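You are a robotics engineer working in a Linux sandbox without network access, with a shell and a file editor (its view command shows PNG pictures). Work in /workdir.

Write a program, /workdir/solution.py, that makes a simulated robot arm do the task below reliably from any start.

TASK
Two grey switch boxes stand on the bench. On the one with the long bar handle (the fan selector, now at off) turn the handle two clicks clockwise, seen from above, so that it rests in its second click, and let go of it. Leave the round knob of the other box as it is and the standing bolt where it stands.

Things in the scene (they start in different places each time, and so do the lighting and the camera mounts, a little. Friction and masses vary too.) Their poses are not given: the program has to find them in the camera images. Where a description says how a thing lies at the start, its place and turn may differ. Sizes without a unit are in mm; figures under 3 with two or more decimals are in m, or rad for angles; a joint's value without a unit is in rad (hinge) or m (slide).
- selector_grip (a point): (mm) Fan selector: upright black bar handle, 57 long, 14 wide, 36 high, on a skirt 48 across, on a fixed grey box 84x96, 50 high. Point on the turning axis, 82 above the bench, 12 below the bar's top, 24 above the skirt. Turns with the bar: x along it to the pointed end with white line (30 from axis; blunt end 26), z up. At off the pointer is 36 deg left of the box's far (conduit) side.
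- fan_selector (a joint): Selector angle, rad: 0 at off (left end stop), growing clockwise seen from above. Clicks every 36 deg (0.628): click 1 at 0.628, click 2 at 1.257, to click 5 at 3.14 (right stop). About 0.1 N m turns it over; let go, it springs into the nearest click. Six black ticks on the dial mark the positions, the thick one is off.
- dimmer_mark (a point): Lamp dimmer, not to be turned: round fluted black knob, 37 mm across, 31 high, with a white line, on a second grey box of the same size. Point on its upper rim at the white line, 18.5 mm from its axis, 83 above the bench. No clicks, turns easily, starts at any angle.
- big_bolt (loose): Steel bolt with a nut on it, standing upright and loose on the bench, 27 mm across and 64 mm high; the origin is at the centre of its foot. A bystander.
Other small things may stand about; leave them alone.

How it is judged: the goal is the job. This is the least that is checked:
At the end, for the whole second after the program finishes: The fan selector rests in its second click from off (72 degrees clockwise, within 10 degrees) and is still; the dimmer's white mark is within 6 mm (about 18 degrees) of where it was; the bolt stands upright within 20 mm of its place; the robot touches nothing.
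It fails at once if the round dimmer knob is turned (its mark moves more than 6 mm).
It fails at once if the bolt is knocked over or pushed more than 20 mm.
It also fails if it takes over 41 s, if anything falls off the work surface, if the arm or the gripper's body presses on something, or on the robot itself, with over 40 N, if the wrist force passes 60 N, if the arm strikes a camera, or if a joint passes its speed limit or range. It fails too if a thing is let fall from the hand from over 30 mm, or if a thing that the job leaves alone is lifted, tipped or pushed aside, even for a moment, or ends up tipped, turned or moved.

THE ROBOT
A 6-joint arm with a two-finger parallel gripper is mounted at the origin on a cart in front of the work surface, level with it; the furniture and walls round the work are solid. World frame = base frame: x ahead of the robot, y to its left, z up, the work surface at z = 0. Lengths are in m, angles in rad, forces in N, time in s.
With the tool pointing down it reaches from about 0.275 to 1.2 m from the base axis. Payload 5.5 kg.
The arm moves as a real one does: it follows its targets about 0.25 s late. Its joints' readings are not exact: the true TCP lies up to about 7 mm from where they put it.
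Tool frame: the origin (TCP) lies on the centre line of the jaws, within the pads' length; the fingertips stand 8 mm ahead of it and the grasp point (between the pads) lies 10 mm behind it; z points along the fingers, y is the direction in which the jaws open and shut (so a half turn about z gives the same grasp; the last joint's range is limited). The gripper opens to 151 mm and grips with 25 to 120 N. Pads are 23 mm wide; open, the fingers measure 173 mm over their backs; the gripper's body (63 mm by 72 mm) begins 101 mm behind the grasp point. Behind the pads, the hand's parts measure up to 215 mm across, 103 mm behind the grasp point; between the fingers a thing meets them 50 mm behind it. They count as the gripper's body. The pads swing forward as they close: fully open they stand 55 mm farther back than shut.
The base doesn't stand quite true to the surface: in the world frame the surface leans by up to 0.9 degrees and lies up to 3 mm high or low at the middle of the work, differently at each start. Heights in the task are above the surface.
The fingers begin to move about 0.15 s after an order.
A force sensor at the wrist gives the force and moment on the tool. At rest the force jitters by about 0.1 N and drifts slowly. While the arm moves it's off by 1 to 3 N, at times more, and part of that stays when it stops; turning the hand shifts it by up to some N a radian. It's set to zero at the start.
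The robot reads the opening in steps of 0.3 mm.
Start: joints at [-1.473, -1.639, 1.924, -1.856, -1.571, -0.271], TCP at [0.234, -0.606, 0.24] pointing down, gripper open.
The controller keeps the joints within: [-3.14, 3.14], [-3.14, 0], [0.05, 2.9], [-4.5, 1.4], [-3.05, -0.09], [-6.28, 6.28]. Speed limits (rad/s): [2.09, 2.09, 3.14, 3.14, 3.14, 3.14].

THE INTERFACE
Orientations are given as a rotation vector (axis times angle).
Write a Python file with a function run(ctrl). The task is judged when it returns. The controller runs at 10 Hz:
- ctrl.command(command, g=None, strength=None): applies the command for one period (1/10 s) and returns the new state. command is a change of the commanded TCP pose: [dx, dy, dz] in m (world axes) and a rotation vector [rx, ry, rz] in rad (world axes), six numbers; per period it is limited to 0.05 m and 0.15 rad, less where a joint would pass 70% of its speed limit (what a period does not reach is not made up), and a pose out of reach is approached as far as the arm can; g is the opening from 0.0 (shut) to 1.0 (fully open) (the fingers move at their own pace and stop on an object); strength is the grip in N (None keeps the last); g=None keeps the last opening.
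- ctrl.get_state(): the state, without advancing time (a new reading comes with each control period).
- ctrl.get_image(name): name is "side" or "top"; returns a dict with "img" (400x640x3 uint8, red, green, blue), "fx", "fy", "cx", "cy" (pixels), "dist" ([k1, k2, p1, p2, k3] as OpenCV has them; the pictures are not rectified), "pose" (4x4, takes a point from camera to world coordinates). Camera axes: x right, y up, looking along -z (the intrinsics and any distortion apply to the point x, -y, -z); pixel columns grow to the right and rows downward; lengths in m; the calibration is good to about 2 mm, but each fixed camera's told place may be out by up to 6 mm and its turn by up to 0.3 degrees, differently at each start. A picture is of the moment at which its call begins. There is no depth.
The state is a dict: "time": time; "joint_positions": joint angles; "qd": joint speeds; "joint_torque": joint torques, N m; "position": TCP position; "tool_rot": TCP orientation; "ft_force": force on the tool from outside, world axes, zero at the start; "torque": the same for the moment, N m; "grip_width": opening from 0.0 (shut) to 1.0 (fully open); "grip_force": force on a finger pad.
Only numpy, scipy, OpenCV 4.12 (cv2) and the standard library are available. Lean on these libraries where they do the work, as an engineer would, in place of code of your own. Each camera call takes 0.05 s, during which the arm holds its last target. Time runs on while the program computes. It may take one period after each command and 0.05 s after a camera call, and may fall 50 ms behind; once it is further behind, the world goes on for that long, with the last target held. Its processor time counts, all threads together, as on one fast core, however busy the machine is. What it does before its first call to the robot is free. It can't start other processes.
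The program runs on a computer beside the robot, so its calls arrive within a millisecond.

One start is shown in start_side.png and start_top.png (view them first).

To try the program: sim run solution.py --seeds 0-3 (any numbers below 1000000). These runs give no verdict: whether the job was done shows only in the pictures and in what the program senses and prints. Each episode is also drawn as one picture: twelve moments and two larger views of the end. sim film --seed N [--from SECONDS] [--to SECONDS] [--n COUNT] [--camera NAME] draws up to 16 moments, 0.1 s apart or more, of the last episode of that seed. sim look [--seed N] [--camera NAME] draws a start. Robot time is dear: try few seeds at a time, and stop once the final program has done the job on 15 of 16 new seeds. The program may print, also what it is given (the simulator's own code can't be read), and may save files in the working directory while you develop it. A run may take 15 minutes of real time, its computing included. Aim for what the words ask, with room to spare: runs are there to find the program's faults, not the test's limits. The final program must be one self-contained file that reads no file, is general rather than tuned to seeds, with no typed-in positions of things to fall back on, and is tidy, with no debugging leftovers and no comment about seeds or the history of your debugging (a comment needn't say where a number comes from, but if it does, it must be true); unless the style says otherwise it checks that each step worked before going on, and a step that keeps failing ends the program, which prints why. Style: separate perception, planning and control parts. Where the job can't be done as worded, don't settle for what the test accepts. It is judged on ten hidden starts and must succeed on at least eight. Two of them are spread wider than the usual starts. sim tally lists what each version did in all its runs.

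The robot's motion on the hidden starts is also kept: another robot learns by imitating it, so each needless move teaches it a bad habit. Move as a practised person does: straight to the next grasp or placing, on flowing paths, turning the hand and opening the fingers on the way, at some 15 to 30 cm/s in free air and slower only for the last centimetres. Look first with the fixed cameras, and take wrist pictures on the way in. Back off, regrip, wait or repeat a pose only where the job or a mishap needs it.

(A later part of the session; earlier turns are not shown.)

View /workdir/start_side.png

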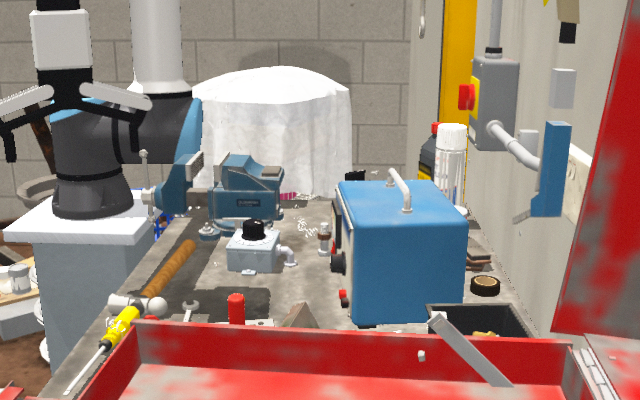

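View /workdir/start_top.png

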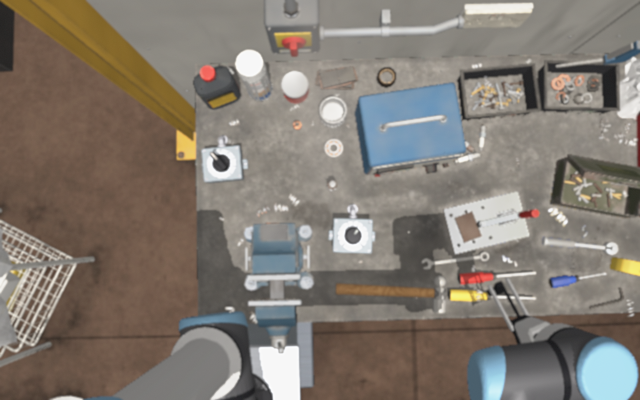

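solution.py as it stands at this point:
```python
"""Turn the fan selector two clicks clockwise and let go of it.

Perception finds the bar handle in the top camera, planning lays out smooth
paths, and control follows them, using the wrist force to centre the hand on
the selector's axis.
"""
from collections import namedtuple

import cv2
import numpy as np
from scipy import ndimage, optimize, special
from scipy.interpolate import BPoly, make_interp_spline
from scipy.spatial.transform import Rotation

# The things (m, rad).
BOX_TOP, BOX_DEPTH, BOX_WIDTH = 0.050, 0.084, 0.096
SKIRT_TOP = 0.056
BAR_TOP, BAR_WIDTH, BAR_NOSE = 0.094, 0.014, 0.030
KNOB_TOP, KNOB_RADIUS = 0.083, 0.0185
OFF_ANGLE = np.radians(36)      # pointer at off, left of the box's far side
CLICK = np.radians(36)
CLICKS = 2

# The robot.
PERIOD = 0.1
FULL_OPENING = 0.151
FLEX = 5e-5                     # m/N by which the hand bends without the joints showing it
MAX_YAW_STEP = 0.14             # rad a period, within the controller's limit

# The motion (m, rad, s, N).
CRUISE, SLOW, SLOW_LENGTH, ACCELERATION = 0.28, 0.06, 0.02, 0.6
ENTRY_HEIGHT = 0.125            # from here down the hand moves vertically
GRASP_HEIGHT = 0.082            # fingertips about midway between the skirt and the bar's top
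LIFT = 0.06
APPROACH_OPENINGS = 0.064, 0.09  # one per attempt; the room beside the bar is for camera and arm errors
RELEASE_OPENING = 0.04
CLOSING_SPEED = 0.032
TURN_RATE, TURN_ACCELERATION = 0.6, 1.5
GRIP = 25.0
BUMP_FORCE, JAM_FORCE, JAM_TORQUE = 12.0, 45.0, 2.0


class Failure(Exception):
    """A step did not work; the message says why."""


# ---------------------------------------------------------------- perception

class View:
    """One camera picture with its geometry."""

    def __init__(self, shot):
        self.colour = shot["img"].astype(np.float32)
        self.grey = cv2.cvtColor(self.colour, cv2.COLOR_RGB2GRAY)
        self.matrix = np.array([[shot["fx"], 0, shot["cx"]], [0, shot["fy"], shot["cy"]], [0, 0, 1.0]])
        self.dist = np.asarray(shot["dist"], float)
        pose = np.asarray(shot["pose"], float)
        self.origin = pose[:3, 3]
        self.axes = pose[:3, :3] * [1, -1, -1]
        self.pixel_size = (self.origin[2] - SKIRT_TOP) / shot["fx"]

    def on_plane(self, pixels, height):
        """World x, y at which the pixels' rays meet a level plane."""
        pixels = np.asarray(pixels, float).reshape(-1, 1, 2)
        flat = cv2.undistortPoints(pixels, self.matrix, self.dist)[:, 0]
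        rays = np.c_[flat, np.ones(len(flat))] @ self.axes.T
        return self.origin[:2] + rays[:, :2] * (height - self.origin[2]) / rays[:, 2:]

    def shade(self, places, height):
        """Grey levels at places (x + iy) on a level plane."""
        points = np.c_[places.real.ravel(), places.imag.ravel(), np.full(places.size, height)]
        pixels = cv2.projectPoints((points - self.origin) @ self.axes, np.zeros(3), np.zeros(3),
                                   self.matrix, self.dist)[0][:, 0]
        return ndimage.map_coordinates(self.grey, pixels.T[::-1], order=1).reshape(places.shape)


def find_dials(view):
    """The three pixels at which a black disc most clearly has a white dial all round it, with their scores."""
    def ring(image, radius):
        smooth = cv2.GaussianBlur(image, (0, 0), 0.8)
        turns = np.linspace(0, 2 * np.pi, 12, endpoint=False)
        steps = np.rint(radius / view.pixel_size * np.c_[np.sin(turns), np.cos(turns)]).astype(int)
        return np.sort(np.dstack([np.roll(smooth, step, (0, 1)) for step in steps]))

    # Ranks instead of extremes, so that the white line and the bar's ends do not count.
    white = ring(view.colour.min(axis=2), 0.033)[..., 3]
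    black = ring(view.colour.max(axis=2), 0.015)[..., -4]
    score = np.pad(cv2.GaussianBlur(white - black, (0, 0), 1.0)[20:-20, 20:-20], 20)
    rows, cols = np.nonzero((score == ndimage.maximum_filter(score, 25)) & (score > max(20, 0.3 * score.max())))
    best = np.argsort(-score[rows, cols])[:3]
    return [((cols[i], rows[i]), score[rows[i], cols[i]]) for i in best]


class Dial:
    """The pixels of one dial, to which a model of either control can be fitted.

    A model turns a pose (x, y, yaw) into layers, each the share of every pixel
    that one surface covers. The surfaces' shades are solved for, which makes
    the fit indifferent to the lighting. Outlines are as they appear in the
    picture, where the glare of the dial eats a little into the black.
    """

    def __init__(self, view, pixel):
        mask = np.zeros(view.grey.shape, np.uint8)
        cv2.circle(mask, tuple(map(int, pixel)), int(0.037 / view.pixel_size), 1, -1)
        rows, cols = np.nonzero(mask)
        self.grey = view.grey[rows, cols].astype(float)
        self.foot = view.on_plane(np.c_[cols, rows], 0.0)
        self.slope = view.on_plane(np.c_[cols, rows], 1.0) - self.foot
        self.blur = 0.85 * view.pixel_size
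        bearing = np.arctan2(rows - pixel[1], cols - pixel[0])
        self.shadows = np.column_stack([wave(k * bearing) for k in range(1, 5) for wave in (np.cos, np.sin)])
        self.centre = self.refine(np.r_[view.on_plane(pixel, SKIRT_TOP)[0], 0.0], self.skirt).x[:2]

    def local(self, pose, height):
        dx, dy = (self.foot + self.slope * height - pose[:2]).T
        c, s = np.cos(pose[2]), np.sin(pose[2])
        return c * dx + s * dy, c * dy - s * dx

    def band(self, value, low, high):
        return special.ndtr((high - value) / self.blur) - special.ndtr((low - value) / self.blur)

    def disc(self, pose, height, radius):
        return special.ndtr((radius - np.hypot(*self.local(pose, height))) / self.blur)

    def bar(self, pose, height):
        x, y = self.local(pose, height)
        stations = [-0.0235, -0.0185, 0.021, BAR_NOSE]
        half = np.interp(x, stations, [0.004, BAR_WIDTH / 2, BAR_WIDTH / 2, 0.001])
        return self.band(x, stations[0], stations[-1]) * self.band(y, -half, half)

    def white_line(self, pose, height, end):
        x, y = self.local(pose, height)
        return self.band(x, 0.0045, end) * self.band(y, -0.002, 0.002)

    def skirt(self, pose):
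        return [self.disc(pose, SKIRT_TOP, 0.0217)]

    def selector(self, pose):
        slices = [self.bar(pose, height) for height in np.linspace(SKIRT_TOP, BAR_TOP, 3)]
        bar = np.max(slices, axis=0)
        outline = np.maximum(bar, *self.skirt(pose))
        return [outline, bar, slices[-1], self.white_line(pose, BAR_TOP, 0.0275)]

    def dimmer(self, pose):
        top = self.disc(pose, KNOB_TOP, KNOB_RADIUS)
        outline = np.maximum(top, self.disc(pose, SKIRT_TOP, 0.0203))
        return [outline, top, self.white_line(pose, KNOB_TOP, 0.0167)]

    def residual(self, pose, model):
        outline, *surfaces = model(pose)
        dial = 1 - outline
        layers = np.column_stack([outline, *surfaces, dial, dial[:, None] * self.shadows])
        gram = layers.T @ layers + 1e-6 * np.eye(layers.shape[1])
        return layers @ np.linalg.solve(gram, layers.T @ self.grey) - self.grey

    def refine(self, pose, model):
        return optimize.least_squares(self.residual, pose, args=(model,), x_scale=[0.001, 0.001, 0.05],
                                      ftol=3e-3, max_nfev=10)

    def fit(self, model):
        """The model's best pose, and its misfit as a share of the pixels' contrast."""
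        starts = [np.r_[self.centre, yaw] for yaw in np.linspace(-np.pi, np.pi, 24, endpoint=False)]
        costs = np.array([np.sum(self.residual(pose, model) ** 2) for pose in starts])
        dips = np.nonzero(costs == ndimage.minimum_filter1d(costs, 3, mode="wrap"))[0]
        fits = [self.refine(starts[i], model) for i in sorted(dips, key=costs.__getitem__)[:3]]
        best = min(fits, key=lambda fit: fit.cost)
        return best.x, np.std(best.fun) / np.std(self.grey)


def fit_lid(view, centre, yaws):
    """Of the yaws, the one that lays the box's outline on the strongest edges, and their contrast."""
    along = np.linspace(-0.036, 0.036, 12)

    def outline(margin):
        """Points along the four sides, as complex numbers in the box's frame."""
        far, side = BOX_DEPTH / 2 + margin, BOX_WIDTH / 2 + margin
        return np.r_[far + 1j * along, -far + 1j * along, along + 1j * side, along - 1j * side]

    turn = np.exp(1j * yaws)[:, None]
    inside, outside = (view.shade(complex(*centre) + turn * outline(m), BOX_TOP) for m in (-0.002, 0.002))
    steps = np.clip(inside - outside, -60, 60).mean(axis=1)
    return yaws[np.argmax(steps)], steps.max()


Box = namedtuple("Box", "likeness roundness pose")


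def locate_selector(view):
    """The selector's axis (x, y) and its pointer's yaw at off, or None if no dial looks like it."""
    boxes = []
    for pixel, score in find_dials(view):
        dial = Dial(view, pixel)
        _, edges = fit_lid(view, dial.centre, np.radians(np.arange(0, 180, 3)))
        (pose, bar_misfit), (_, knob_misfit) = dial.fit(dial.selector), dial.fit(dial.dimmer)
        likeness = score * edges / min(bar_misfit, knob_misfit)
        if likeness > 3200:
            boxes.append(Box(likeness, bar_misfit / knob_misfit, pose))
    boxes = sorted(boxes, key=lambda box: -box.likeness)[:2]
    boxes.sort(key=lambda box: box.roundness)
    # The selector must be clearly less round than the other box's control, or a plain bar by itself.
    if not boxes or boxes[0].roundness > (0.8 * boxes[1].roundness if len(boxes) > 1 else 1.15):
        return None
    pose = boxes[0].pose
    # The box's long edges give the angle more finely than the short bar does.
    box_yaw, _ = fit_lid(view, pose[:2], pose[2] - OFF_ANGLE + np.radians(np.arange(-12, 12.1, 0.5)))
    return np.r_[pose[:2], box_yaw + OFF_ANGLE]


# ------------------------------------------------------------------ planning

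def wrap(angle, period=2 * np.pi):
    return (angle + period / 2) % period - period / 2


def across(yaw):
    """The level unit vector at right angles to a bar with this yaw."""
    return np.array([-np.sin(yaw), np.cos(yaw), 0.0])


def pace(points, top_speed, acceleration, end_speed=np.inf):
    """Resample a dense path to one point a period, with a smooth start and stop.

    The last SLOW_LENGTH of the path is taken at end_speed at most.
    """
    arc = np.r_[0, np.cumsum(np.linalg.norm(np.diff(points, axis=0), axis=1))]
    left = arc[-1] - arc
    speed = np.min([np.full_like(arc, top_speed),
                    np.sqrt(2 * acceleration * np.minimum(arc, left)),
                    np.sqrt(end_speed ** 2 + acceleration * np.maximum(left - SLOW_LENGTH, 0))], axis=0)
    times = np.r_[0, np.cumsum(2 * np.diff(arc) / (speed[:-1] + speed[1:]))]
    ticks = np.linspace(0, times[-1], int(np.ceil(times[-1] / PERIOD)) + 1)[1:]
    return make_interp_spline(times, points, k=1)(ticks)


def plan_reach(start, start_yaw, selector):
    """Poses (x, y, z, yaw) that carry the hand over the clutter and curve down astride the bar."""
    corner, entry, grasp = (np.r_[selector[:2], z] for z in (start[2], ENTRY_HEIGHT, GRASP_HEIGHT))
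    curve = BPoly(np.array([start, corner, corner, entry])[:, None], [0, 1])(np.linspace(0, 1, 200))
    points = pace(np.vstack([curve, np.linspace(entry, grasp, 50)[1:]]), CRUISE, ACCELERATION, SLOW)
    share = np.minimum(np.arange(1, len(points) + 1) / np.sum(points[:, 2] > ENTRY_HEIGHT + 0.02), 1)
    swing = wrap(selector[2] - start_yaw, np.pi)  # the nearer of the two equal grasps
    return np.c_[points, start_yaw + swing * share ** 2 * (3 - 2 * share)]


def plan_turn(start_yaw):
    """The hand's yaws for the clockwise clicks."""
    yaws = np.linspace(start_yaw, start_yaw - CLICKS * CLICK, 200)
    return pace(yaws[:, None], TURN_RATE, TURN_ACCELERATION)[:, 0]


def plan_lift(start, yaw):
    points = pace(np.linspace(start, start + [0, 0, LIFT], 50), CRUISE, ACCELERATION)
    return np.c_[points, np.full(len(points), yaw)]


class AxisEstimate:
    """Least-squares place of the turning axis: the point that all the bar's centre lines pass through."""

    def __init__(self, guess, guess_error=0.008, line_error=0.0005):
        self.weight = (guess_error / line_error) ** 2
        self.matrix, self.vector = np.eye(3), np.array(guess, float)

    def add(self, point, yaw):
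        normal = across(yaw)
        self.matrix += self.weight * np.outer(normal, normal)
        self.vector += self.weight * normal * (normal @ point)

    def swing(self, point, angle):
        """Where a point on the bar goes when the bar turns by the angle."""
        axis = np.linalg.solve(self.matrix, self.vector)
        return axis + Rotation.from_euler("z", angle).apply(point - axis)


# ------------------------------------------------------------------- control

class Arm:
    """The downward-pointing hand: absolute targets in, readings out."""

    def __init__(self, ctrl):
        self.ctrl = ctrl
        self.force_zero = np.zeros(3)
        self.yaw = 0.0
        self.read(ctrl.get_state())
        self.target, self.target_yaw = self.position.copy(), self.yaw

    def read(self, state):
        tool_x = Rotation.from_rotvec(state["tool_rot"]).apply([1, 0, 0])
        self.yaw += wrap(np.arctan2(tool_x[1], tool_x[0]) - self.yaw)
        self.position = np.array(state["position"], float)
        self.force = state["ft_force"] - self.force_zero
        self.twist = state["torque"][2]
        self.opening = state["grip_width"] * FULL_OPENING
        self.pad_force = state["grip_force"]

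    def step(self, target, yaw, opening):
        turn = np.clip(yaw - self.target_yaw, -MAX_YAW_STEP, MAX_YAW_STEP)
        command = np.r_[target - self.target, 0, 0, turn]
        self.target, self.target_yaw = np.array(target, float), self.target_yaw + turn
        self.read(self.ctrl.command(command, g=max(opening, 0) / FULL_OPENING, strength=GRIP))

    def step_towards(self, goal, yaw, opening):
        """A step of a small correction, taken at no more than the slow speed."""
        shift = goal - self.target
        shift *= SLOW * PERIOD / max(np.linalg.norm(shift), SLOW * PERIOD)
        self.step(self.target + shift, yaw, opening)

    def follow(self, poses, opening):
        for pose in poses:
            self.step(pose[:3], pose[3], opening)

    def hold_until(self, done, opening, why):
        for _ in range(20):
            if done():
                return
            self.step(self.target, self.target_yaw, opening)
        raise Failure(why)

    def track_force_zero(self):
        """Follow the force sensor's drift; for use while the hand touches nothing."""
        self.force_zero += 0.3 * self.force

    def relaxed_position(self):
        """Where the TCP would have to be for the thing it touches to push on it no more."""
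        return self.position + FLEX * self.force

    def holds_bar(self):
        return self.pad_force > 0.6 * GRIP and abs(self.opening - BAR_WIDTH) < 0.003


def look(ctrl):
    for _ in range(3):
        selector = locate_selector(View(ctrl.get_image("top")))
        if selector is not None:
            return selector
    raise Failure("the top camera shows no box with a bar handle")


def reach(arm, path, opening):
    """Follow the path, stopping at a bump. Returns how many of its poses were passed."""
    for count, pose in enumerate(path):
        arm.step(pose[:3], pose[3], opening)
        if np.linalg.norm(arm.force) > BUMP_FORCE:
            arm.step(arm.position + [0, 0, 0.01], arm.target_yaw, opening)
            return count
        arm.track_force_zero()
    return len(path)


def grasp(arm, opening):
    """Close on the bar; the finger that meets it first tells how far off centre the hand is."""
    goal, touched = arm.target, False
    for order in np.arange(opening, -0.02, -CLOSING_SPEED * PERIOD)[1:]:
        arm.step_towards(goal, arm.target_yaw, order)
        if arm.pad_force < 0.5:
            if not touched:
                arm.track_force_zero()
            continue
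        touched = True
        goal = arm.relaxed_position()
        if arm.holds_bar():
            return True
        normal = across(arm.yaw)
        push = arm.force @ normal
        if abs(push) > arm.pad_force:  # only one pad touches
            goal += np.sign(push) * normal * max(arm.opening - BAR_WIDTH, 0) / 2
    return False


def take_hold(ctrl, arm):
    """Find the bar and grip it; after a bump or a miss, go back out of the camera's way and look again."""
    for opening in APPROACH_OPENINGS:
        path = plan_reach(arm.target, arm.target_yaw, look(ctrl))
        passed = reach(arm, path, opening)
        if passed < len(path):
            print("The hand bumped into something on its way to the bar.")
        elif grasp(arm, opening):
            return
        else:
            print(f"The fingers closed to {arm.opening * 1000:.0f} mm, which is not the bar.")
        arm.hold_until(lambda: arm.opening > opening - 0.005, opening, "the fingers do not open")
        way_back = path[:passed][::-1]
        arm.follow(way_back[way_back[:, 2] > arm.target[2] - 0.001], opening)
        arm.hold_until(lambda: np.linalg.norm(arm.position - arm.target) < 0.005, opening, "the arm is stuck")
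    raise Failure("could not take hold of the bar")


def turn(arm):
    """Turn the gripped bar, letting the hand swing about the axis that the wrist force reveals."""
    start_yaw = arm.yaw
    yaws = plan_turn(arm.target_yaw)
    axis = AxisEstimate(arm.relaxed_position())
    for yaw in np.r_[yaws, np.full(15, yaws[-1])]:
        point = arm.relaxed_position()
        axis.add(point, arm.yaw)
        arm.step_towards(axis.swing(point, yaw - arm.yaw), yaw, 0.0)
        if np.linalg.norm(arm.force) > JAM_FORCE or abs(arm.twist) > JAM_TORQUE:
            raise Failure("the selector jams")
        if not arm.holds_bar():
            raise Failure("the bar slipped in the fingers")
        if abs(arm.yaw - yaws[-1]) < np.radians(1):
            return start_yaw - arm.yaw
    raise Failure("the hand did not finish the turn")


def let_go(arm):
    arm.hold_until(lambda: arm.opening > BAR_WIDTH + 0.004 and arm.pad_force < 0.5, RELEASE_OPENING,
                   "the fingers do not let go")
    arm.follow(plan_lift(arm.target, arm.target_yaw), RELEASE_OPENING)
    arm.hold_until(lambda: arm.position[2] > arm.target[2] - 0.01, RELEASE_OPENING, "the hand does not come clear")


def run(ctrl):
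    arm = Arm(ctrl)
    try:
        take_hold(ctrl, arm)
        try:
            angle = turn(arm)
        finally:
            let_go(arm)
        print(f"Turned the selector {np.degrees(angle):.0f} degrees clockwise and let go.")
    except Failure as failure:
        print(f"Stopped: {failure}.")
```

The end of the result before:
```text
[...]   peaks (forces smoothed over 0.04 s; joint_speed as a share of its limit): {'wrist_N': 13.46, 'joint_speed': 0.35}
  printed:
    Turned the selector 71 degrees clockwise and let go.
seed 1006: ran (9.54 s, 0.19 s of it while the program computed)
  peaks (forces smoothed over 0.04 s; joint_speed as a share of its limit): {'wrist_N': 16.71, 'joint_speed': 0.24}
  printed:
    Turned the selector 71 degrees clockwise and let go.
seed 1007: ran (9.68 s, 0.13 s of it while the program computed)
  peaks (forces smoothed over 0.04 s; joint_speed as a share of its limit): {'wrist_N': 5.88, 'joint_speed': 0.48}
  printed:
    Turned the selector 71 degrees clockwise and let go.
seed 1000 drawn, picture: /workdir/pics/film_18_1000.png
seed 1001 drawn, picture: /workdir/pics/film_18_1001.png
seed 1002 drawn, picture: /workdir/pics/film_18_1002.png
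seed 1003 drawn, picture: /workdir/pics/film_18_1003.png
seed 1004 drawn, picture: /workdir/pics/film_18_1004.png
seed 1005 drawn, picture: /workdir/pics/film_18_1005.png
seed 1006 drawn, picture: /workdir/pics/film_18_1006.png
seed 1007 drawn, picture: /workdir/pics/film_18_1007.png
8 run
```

```bash
cd /workdir; cat solution.py wrap.txt | sed 's/if pf>0 or w<.03/if t>1.8/' > exp.py; sim run exp.py --seeds 1002
```

View /workdir/pics/film_18_1002.png

```text
seed 1002: ran (10.79 s, 0.14 s of it while the program computed)
  peaks (forces smoothed over 0.04 s; joint_speed as a share of its limit): {'wrist_N': 35.06, 'joint_speed': 0.57}
  printed:
    Turned the selector 71 degrees clockwise and let go.
    1.9 [  0.   -0.  121.1] [ -2.2  -4.1 159.4] -150.1 [ 0.3  0.1 -0. ] -0.00 w64.0 0.0
    2.0 [  0.    0.  110.4] [ -0.9  -2.2 142.8] -151.1 [ 0.1 -0.4 -0.4] -0.00 w64.0 0.0
    2.1 [  0.   -0.  102.7] [ -0.4  -1.2 128.7] -151.6 [ 0.6 -1.4  0.6] 0.01 w64.0 0.0
    2.2 [ 0.   0.  96.8] [ -0.1  -0.7 117.2] -151.9 [1.7 1.4 0.4] -0.00 w64.0 0.0
    2.3 [ 0.  -0.  90.8] [ -0.   -0.3 108.1] -152.0 [-0.6  0.7 -0.8] 0.00 w64.0 0.0
    2.4 [ 0.  -0.  84.9] [ -0.   -0.2 100.5] -152.0 [ 0.9  0.7 -0.2] -0.01 w64.0 0.0
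    2.5 [ 0.  0. 82.] [ 0.  -0.1 93.9] -152.1 [-0.5 -1.2 -0.4] -0.01 w64.0 0.0
    2.6 [ 0.  0. 82.] [-0.  -0.  88.6] -152.1 [ 0.7 -0.9 -0.6] 0.00 w64.0 0.0
    2.7 [ 0.  0. 82.] [-0.1  0.  85.3] -152.1 [ 0.4  0.6 -0.1] -0.00 w60.9 0.0
    2.8 [ 0.  0. 82.] [-0.1  0.  83.6] -152.1 [-0.2  0.   0.3] -0.00 w57.8 0.0
    2.9 [ 0.  0. 82.] [-0.   0.  82.7] -152.1 [0.2 0.  0.3] -0.01 w54.5 0.0
    3.0 [ 0.  0. 82.] [-0.   0.  82.4] -152.1 [ 0.1 -0.   0.1] -0.00 w51.4 0.0
    3.1 [ 0.  0. 82.] [-0.  -0.  82.2] -152.1 [-0.   0.3  0.3] -0.01 w48.1 0.0
    3.2 [ 0.  0. 82.] [-0.  -0.  82.1] -152.1 [-0.1  0.1  0.4] -0.00 w45.0 0.0
    3.3 [ 0.  0. 82.] [-0.  -0.  82.1] -152.1 [-0.1 -0.   0.2] -0.00 w41.6 0.0
    3.4 [ 0.  0. 82.] [-0. -0. 82.] -152.1 [0.1 0.  0.1] -0.00 w38.6 0.0
    3.5 [ 0.  0. 82.] [-0.  0. 82.] -152.1 [0.1 0.1 0.2] -0.00 w35.5 0.0
    3.6 [ 0.  0. 82.] [-0.  0. 82.] -152.1 [-0.1 -0.   0.2] 0.00 w32.1 0.0
    3.7 [ 0.  0. 82.] [-0. -0. 82.] -152.1 [-0.1  0.   0. ] -0.01 w29.1 0.0
    3.8 [ 0.  0. 82.] [-0. -0. 82.] -152.1 [ 0.1 -0.  -0.1] -0.00 w25.7 0.0
    3.9 [ 0.  0. 82.] [-0.  0. 82.] -152.1 [-0.1 -0.1  0. ] -0.01 w22.6 0.0
    4.0 [ 0.  0. 82.] [-0.2  0.4 81.9] -152.1 [  0.9 -11.7   9.2] -0.06 w19.6 5.8
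    4.1 [-1.8  3.3 82.3] [-0.7  1.2 81.6] -152.1 [  1.3 -22.6  19.6] -0.08 w16.5 11.6
    4.2 [-1.8  3.3 82.6] [-1.3  2.5 81.8] -152.1 [  0.6 -24.6  26.1] -0.14 w13.4 17.2
    4.3 [-1.9  3.5 83.1] [-1.5  2.9 82.1] -152.1 [-0.  -6.9  2. ] -0.17 w12.9 24.5
    4.4 [-1.7  3.2 82.2] [-1.7  3.2 82.2] -152.3 [-1.   2.8 -9.4] -0.03 w12.9 25.0
    4.5 [-1.6  3.1 81.7] [-1.7  3.2 82.2] -152.8 [-0.6  4.2 -8.4] 0.14 w12.9 25.4
    4.6 [-1.6  3.  81.8] [-1.7  3.2 82.1] -154.0 [-0.2  0.3 -2. ] 0.28 w12.9 26.5
    4.7 [-1.6  3.  82. ] [-1.6  3.1 82. ] -155.9 [ 0.2 -3.   3.7] 0.42 w12.9 27.3
    4.8 [-1.6  3.2 82.2] [-1.6  3.1 82. ] -158.5 [ 0.6 -2.8  3.7] 0.53 w12.9 27.6
    4.9 [-1.7  3.2 82.2] [-1.6  3.2 82.1] -161.4 [-0.  -1.5  0.3] 0.62 w12.9 27.7
    5.0 [-1.7  3.2 82.1] [-1.6  3.2 82.1] -164.6 [ 0.1  0.4 -0.9] 0.65 w12.9 27.7
    5.1 [-1.6  3.2 82. ] [-1.7  3.2 82.1] -168.0 [-0.1 -0.4 -0.5] 0.65 w12.9 27.7
    5.2 [-1.7  3.3 82.1] [-1.7  3.2 82.1] -171.3 [ 1.3 -1.   1. ] 0.63 w12.9 27.7
    5.3 [-1.7  3.3 82.1] [-1.7  3.3 82.1] -174.8 [ 0.2 -0.7  0.2] 0.60 w12.9 27.4
    5.4 [-1.7  3.3 82.1] [-1.7  3.3 82.1] -178.2 [-0.1 -1.2 -0.9] 0.56 w12.9 27.1
    5.5 [-1.7  3.4 82. ] [-1.7  3.3 82.1] -181.6 [-0.1 -1.1 -0.8] 0.56 w12.9 27.0
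    5.6 [-1.6  3.4 82.1] [-1.7  3.4 82.1] -185.0 [-0.3 -0.7  0.6] 0.57 w12.9 27.0
    5.7 [-1.6  3.4 82.1] [-1.7  3.4 82.1] -188.5 [ 0.8 -1.3 -0.3] 0.60 w12.9 27.2
    5.8 [-1.7  3.5 82.1] [-1.7  3.4 82.1] -191.9 [ 0.7 -0.  -0.7] 0.64 w12.9 27.5
    5.9 [-1.7  3.4 82.1] [-1.7  3.4 82.1] -195.3 [0.2 0.1 0.1] 0.67 w12.9 27.7
    6.0 [-1.7  3.5 82.1] [-1.7  3.4 82.1] -198.7 [ 0.7  0.4 -0.2] 0.68 w12.9 28.1
    6.1 [-1.7  3.5 82.1] [-1.7  3.5 82.1] -202.2 [-0.1  0.5 -0.6] 0.69 w12.9 28.1
    6.2 [-1.6  3.5 82.1] [-1.7  3.5 82.1] -205.6 [-0.5  0.4 -0. ] 0.67 w12.9 27.9
    6.3 [-1.6  3.5 82.1] [-1.7  3.5 82.1] -209.0 [ 0.4 -0.3 -0.5] 0.63 w12.9 27.6
    6.4 [-1.6  3.6 82. ] [-1.7  3.5 82.1] -212.4 [ 0.5 -0.9 -0.8] 0.57 w12.9 27.3
    6.5 [-1.6  3.6 82. ] [-1.6  3.5 82.1] -215.7 [0.8 0.1 0.2] 0.52 w12.9 27.0
    6.6 [-1.7  3.6 82.1] [-1.6  3.6 82. ] -218.5 [ 0.5 -0.3  0.2] 0.42 w12.9 26.8
    6.7 [-1.6  3.7 82.1] [-1.6  3.6 82.1] -220.8 [ 0.6  0.1 -0.1] 0.33 w12.9 26.7
    6.8 [-1.6  3.6 82.1] [-1.6  3.6 82.1] -222.3 [ 0.2 -0.6 -1. ] 0.21 w12.9 26.7
    6.9 [-1.6  3.6 82. ] [-1.6  3.6 82.1] -223.2 [ 0.3  0.6 -0.5] 0.13 w12.9 26.7
    7.0 [-1.6  3.6 82. ] [-1.6  3.6 82. ] -223.6 [ 0.3  0.1 -0.4] 0.07 w12.9 26.8
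    7.1 [-1.6  3.6 82. ] [-1.7  3.8 81.9] -223.9 [ 0.2  0.4 -0.1] 0.00 w19.3 0.0
    7.2 [-1.6  3.6 84.5] [-1.7  3.7 82.1] -224.0 [ 0.4  0.6 -0.4] -0.00 w35.2 0.0
    7.3 [-1.6  3.6 91.8] [-1.7  3.7 83. ] -224.0 [ 0.4  0.2 -0.5] -0.00 w39.9 0.0
    7.4 [ -1.6   3.6 104.1] [-1.7  3.8 86.2] -224.1 [ 0.7  0.3 -1.1] -0.01 w39.9 0.0
    7.5 [ -1.6   3.6 120. ] [-1.7  3.8 92.9] -224.1 [ 1.1  0.5 -2. ] -0.01 w39.9 0.0
    7.6 [ -1.6   3.6 132.2] [ -1.6   3.6 103.1] -224.1 [ 2.4 -0.1 -1.2] -0.01 w39.9 0.0
    7.7 [ -1.6   3.6 139.6] [ -1.5   3.4 114.9] -224.1 [ 1.1  0.5 -0.6] -0.00 w39.9 0.0
    7.8 [ -1.6   3.6 142. ] [ -1.4   3.3 125.5] -224.1 [ 1.3 -0.4  0.7] 0.01 w39.9 0.0
    7.9 [ -1.6   3.6 142. ] [ -1.4   3.3 133.2] -224.1 [ 1.1 -0.4  0.7] -0.01 w39.9 0.0
    sel [ 0.412 -0.392  0.487] axis err [-1.4  3.4 81.8] end t 7.9
    SELECTOR turned 69.0
    dimmer turned -0.0
seed 1002 drawn, picture: /workdir/pics/film_19_1002.png
1 run
```

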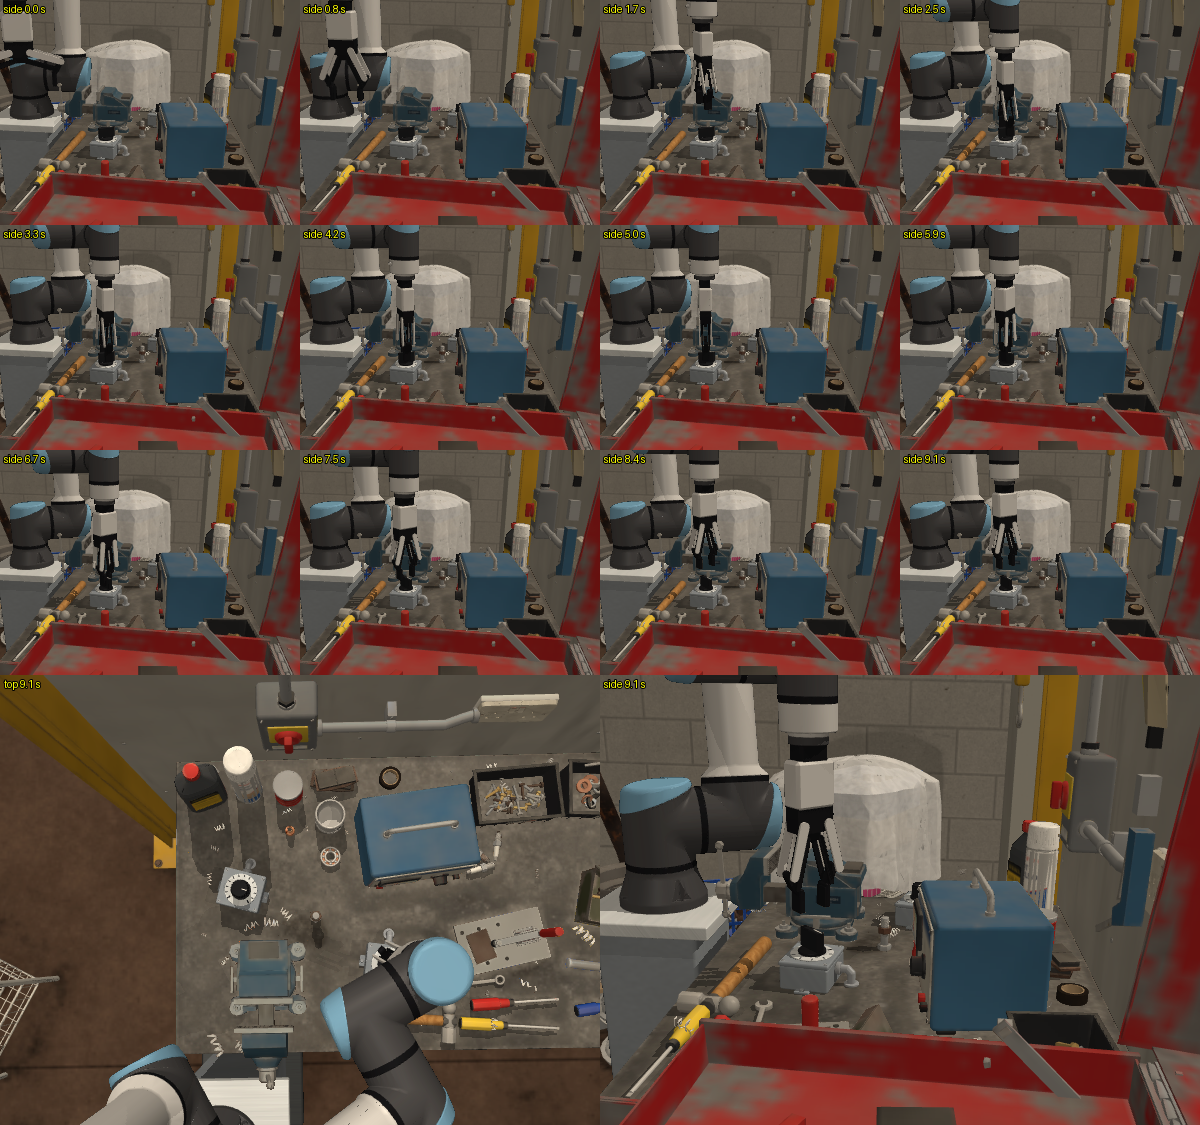

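```bash
cd /workdir; python3 - <<'E'
s=open('solution.py').read()
s=s.replace('''    goal, touched = arm.target, False
    for order in np.arange(opening, -0.02, -CLOSING_SPEED * PERIOD)[1:]:
        arm.step_towards(goal, arm.target_yaw, order)
''','''    goal, touched, push = arm.target, False, 0.0
    for _ in range(50):
        if abs(push) < CLOSING_PUSH:  # else the fingers wait for the arm to shift
            opening -= CLOSING_SPEED * PERIOD
        arm.step_towards(goal, arm.target_yaw, opening)
        normal = across(arm.yaw)
        push = arm.force @ normal
        if opening < -0.015:
            break
''').replace('''            return True
        normal = across(arm.yaw)
        push = arm.force @ normal
''','''            return True
''').replace("CLOSING_SPEED = 0.032","CLOSING_SPEED, CLOSING_PUSH = 0.028, 8.0")
open('solution.py','w').write(s)
E
sed -n '/^def grasp/,/^def take/p' solution.py
cat solution.py wrap.txt | sed 's/VERB=True/VERB=False/' > exp.py; sim run exp.py --seeds 1002
python3 -c "
import cv2,numpy as np
v=[cv2.imread(f'pics/film_18_{s}.png')[675:] for s in (1000,1001,1003,1004,1005,1006,1007,1002)]
v=[np.hstack([a[100:380,150:520],a[100:380,740:1020]]) for a in v]
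cv2.imwrite('m1.png',np.vstack([np.hstack(v[i:i+2]) for i in range(0,8,2)]))"
```

View /workdir/m1.png

```text
def grasp(arm, opening):
    """Close on the bar; the finger that meets it first tells how far off centre the hand is."""
    goal, touched, push = arm.target, False, 0.0
    for _ in range(50):
        if abs(push) < CLOSING_PUSH:  # else the fingers wait for the arm to shift
            opening -= CLOSING_SPEED * PERIOD
        arm.step_towards(goal, arm.target_yaw, opening)
        normal = across(arm.yaw)
        push = arm.force @ normal
        if opening < -0.015:
            break
        if arm.pad_force < 0.5:
            if not touched:
                arm.track_force_zero()
            continue
        touched = True
        goal = arm.relaxed_position()
        if arm.holds_bar():
            return True
        if abs(push) > arm.pad_force:  # only one pad touches
            goal += np.sign(push) * normal * max(arm.opening - BAR_WIDTH, 0) / 2
    return False


def take_hold(ctrl, arm):
seed 1002: ran (11.29 s, 0.14 s of it while the program computed)
  peaks (forces smoothed over 0.04 s; joint_speed as a share of its limit): {'wrist_N': 24.85, 'joint_speed': 0.57}
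  printed:
    Turned the selector 71 degrees clockwise and let go.
    sel [ 0.412 -0.392  0.487] axis err [-1.4  3.4 82.2] end t 8.4
    SELECTOR turned 69.0
    dimmer turned -0.0
seed 1002 drawn, picture: /workdir/pics/film_20_1002.png
1 run
```

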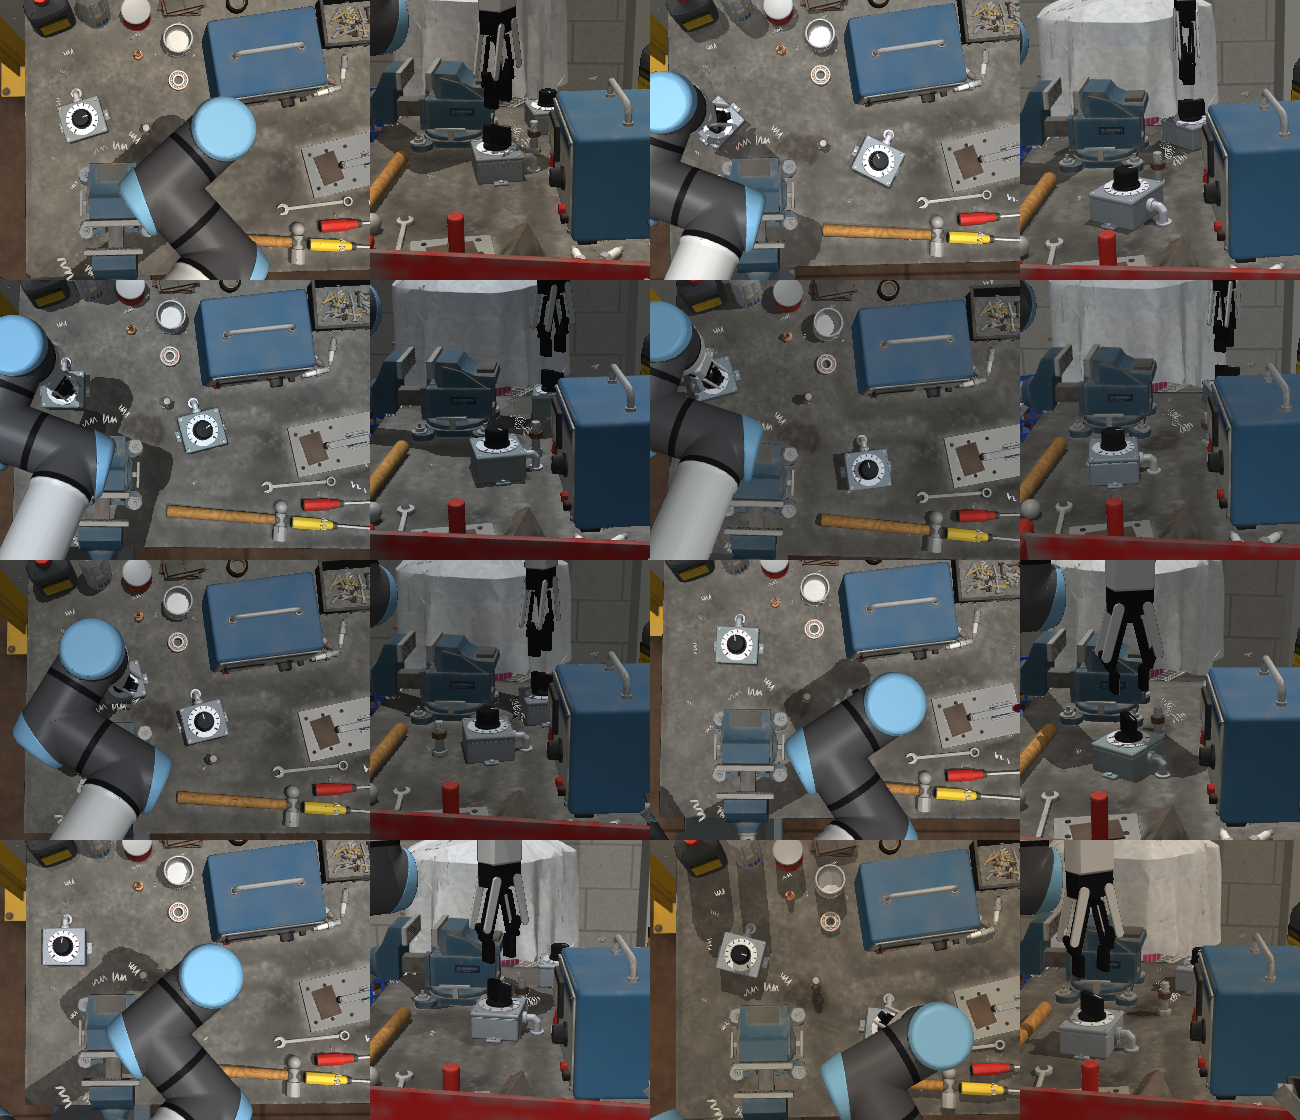

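```bash
cd /workdir; python3 - <<'E'
s=open('solution.py').read()
a=s.index("def grasp(");b=s.index("def take_hold")
s=s[:a]+'''def grasp(arm, opening):
    """Close on the bar; the finger that meets it first tells how far off centre the hand is."""
    normal = across(arm.target_yaw)
    goal, touched, push = arm.target, False, 0.0
    for _ in range(50):
        if abs(push) < CLOSING_PUSH:  # else the fingers wait for the arm to shift
            opening -= CLOSING_SPEED * PERIOD
        arm.step_towards(goal, arm.target_yaw, opening)
        if arm.holds_bar() or arm.opening < BAR_WIDTH / 2:
            break
        push = arm.force @ normal
        if arm.pad_force >= TOUCH_FORCE:
            goal, touched = arm.relaxed_position(), True
            if abs(push) > arm.pad_force:  # only one pad touches
                goal += np.sign(push) * normal * max(arm.opening - BAR_WIDTH, 0) / 2
        elif not touched:
            arm.track_force_zero()
    return arm.holds_bar()


'''+s[b:]
s=s.replace("arm.pad_force < 0.5,","arm.pad_force < TOUCH_FORCE,").replace("GRIP = 25.0","GRIP, TOUCH_FORCE = 25.0, 0.5")
s=s.replace('''    """Turn the gripped bar, letting the hand swing about the axis that the wrist force reveals."""''','''    """Turn the gripped bar, letting the hand swing about the axis that the wrist force reveals.

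    While the pads lie flat on the bar, it turns just as far as the hand; that angle is returned.
    """''')
open('solution.py','w').write(s)
E
sim run solution.py --seeds 2000-2007 | grep -v drawn | paste - - - - | cut -c1-260 | sed 's/(forces smoothed.*limit)//'
```

```text
seed 2000: ran (9.68 s, 0.13 s of it while the program computed)	  peaks : {'wrist_N': 18.45, 'joint_speed': 0.46}	  printed:	    Turned the selector 71 degrees clockwise and let go.
seed 2001: ran (10.19 s, 0.14 s of it while the program computed)	  peaks : {'wrist_N': 11.72, 'joint_speed': 0.32}	  printed:	    Turned the selector 71 degrees clockwise and let go.
seed 2002: ran (9.87 s, 0.12 s of it while the program computed)	  peaks : {'wrist_N': 14.96, 'joint_speed': 0.25}	  printed:	    Turned the selector 71 degrees clockwise and let go.
seed 2003: ran (9.61 s, 0.16 s of it while the program computed)	  peaks : {'wrist_N': 11.25, 'joint_speed': 0.29}	  printed:	    Turned the selector 71 degrees clockwise and let go.
seed 2004: ran (9.85 s, 0.2 s of it while the program computed)	  peaks : {'wrist_N': 13.46, 'joint_speed': 0.55}	  printed:	    Turned the selector 71 degrees clockwise and let go.
seed 2005: ran (11.02 s, 0.17 s of it while the program computed)	  peaks : {'wrist_N': 18.38, 'joint_speed': 0.33}	  printed:	    Turned the selector 71 degrees clockwise and let go.
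seed 2006: ran (10.91 s, 0.16 s of it while the program computed)	  peaks : {'wrist_N': 9.06, 'joint_speed': 0.24}	  printed:	    Turned the selector 71 degrees clockwise and let go.
seed 2007: ran (10.05 s, 0.2 s of it while the program computed)	  peaks : {'wrist_N': 12.6, 'joint_speed': 0.47}	  printed:	    Turned the selector 71 degrees clockwise and let go.
8 run
```

```bash
cd /workdir; sim run solution.py --seeds 2008-2015 | grep -v drawn | paste - - - - | cut -c1-260 | sed 's/(forces smoothed.*limit)//'
python3 -c "
import cv2,numpy as np,glob
v=[cv2.imread(glob.glob(f'pics/film_*_{s}.png')[0])[675:] for s in range(2000,2016)]
v=[np.hstack([a[110:350,160:460],a[130:370,760:1000]]) for a in v]
for i,a in enumerate(v): cv2.putText(a,str(2000+i),(5,20),0,.6,(0,255,255),2)
v+=[v[0]*0]*2
cv2.imwrite('m1.png',np.vstack([np.hstack(v[i:i+3]) for i in range(0,18,3)]))"
```

View /workdir/m1.png

```text
seed 2008: ran (9.57 s, 0.12 s of it while the program computed)	  peaks : {'wrist_N': 17.59, 'joint_speed': 0.21}	  printed:	    Turned the selector 71 degrees clockwise and let go.
seed 2009: ran (10.96 s, 0.21 s of it while the program computed)	  peaks : {'wrist_N': 16.12, 'joint_speed': 0.41}	  printed:	    Turned the selector 71 degrees clockwise and let go.
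seed 2010: ran (11.07 s, 0.12 s of it while the program computed)	  peaks : {'wrist_N': 13.47, 'joint_speed': 0.25}	  printed:	    Turned the selector 71 degrees clockwise and let go.
seed 2011: ran (9.89 s, 0.14 s of it while the program computed)	  peaks : {'wrist_N': 14.48, 'joint_speed': 0.5}	  printed:	    Turned the selector 71 degrees clockwise and let go.
seed 2012: ran (10.67 s, 0.12 s of it while the program computed)	  peaks : {'wrist_N': 14.01, 'joint_speed': 0.41}	  printed:	    Turned the selector 71 degrees clockwise and let go.
seed 2013: ran (9.59 s, 0.14 s of it while the program computed)	  peaks : {'wrist_N': 12.68, 'joint_speed': 0.43}	  printed:	    Turned the selector 71 degrees clockwise and let go.
seed 2014: ran (10.82 s, 0.07 s of it while the program computed)	  peaks : {'wrist_N': 8.06, 'joint_speed': 0.35}	  printed:	    Turned the selector 71 degrees clockwise and let go.
seed 2015: ran (9.82 s, 0.17 s of it while the program computed)	  peaks : {'wrist_N': 27.83, 'joint_speed': 0.37}	  printed:	    Turned the selector 71 degrees clockwise and let go.
8 run
```

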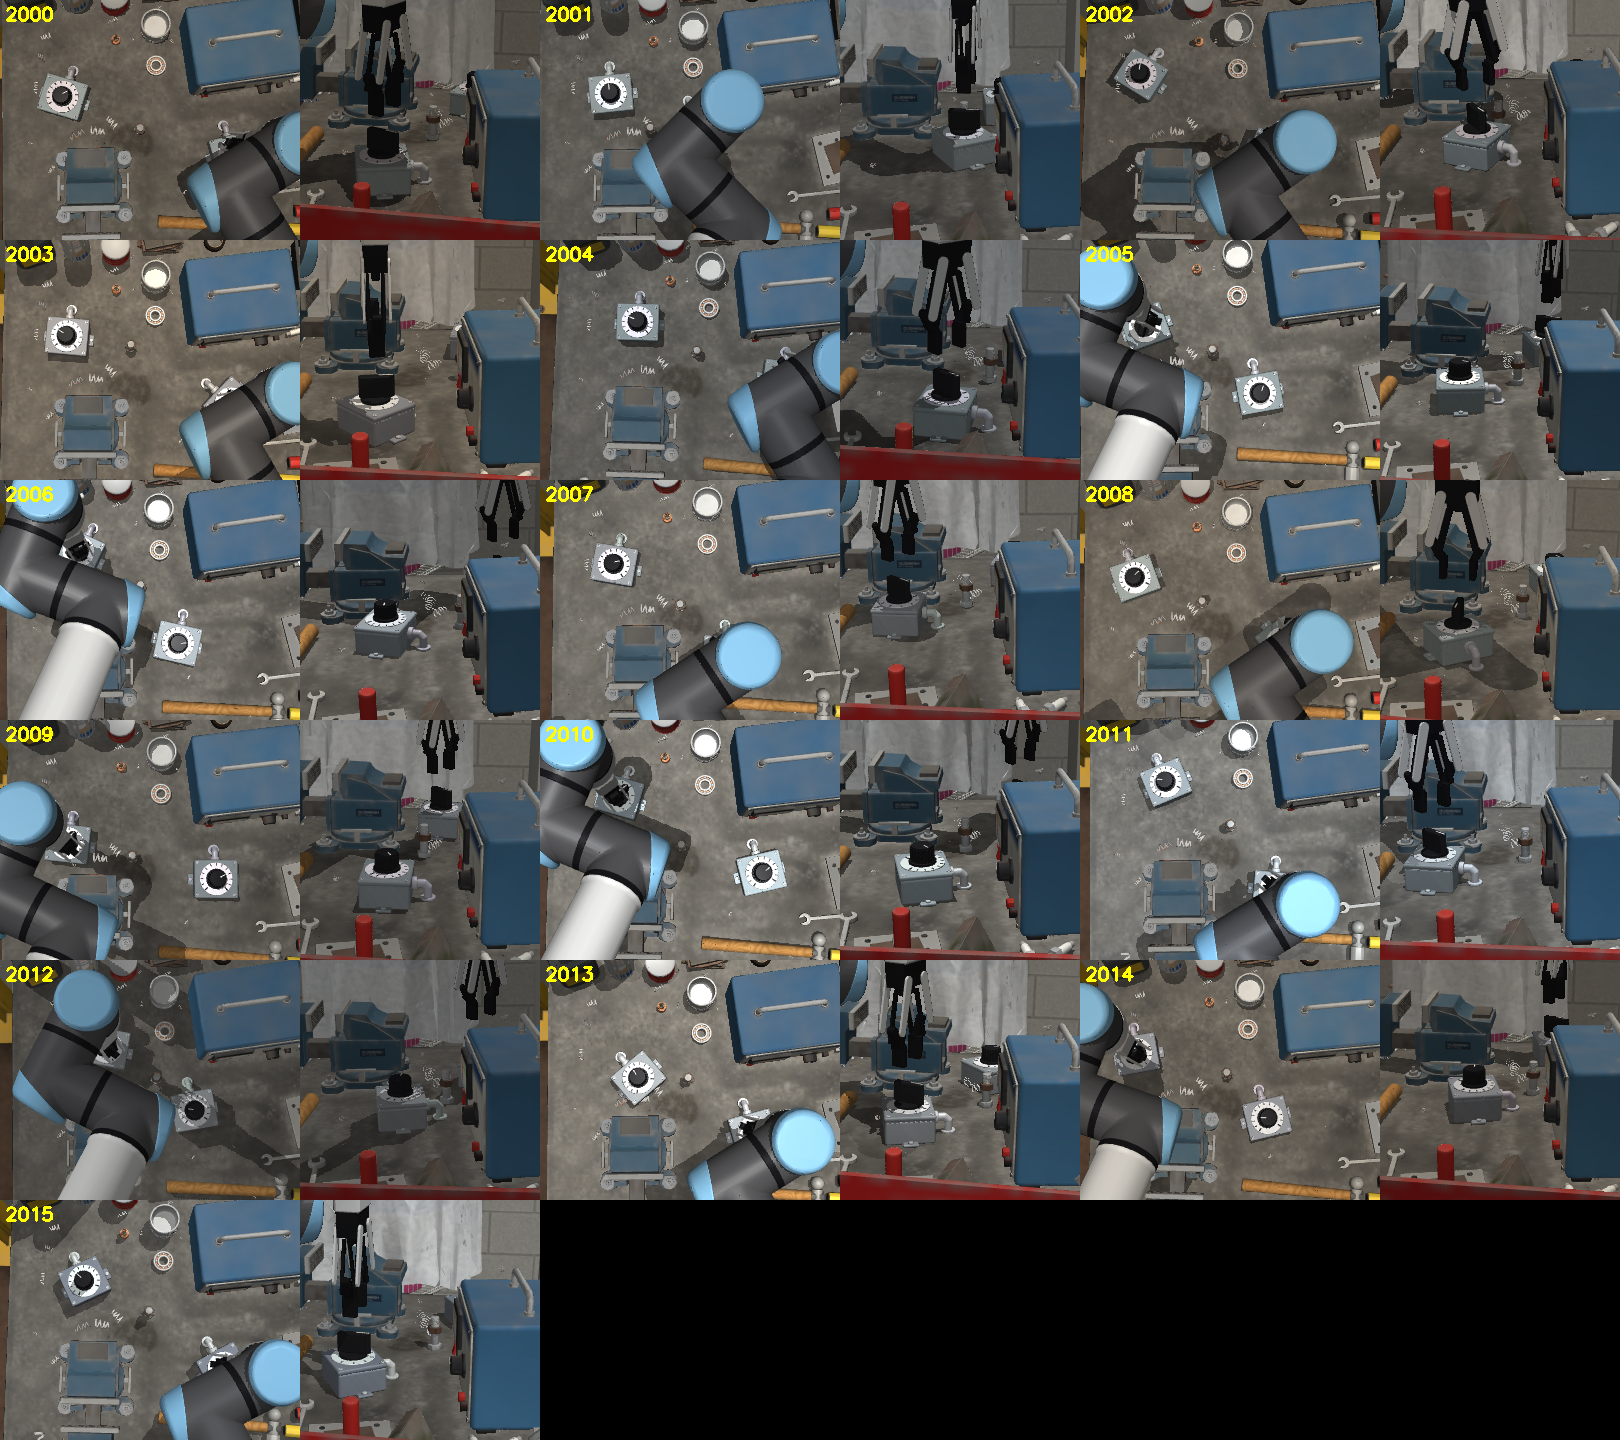

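```bash
cd /workdir; cat solution.py wrap.txt | sed 's/VERB=True/VERB=False/' > exp.py; for s in 2006 2010 2012; do sim run exp.py --seeds $s | grep -E "seed.*ran|stopped|turned|axis"; done; sim tally; mkdir -p dev; mv base.py ctl.py exp.py grab.py perc*.py t*.py v.py wrap.txt o.txt m?.png looks data dev/; python3 -m pyflakes solution.py 2>&1 | head -3; awk 'length>120' solution.py; ls
```

```text
seed 2006: ran (13.37 s, 0.23 s of it while the program computed)
    sel [ 0.663 -0.078  0.16 ] axis err [-4.6 -1.9 82.4] end t 9.7
    dimmer turned -0.0
    SELECTOR turned 70.8
seed 2010: ran (13.49 s, 0.14 s of it while the program computed)
    sel [ 0.62  -0.064  0.342] axis err [ 9.3 -6.8 83. ] end t 9.8
    SELECTOR turned 70.9
    dimmer turned 0.0
seed 2012: ran (13.08 s, 0.23 s of it while the program computed)
    sel [ 0.614 -0.131  0.428] axis err [ 7.6  1.1 82.5] end t 9.4
    SELECTOR turned 69.4
    dimmer turned 0.0
version 1, grab.py: 4 runs, on seeds 0-3; peak wrist force 0 N, highest fall 0 mm, largest shift of a thing to be left alone 0 mm
version 2, exp.py: 2 runs, on seeds 0-1; peak wrist force 44 N, highest fall 0 mm, largest shift of a thing to be left alone 0 mm
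version 3, exp.py: 2 runs, on seeds 1-2; peak wrist force 17 N, highest fall 0 mm, largest shift of a thing to be left alone 0 mm
version 4, exp.py: 2 runs, on seeds 3-4; peak wrist force 65 N, highest fall 0 mm, largest shift of a thing to be left alone 0 mm
version 5, solution.py: 8 runs, on seeds 1000-1007; peak wrist force 35 N, highest fall 0 mm, largest shift of a thing to be left alone 0 mm
version 6, exp.py: 1 runs, on seeds 1002; peak wrist force 35 N, highest fall 0 mm, largest shift of a thing to be left alone 0 mm
version 7, exp.py: 1 runs, on seeds 1002; peak wrist force 25 N, highest fall 0 mm, largest shift of a thing to be left alone 0 mm
version 8, solution.py as it stands: 16 runs, on seeds 2000-2015; peak wrist force 28 N, highest fall 0 mm, largest shift of a thing to be left alone 0 mm
version 9, exp.py: 3 runs, on seeds 2006,2010,2012; peak wrist force 14 N, highest fall 0 mm, largest shift of a thing to be left alone 0 mm
dev
pics
solution.py
start_side.png
start_top.png
```

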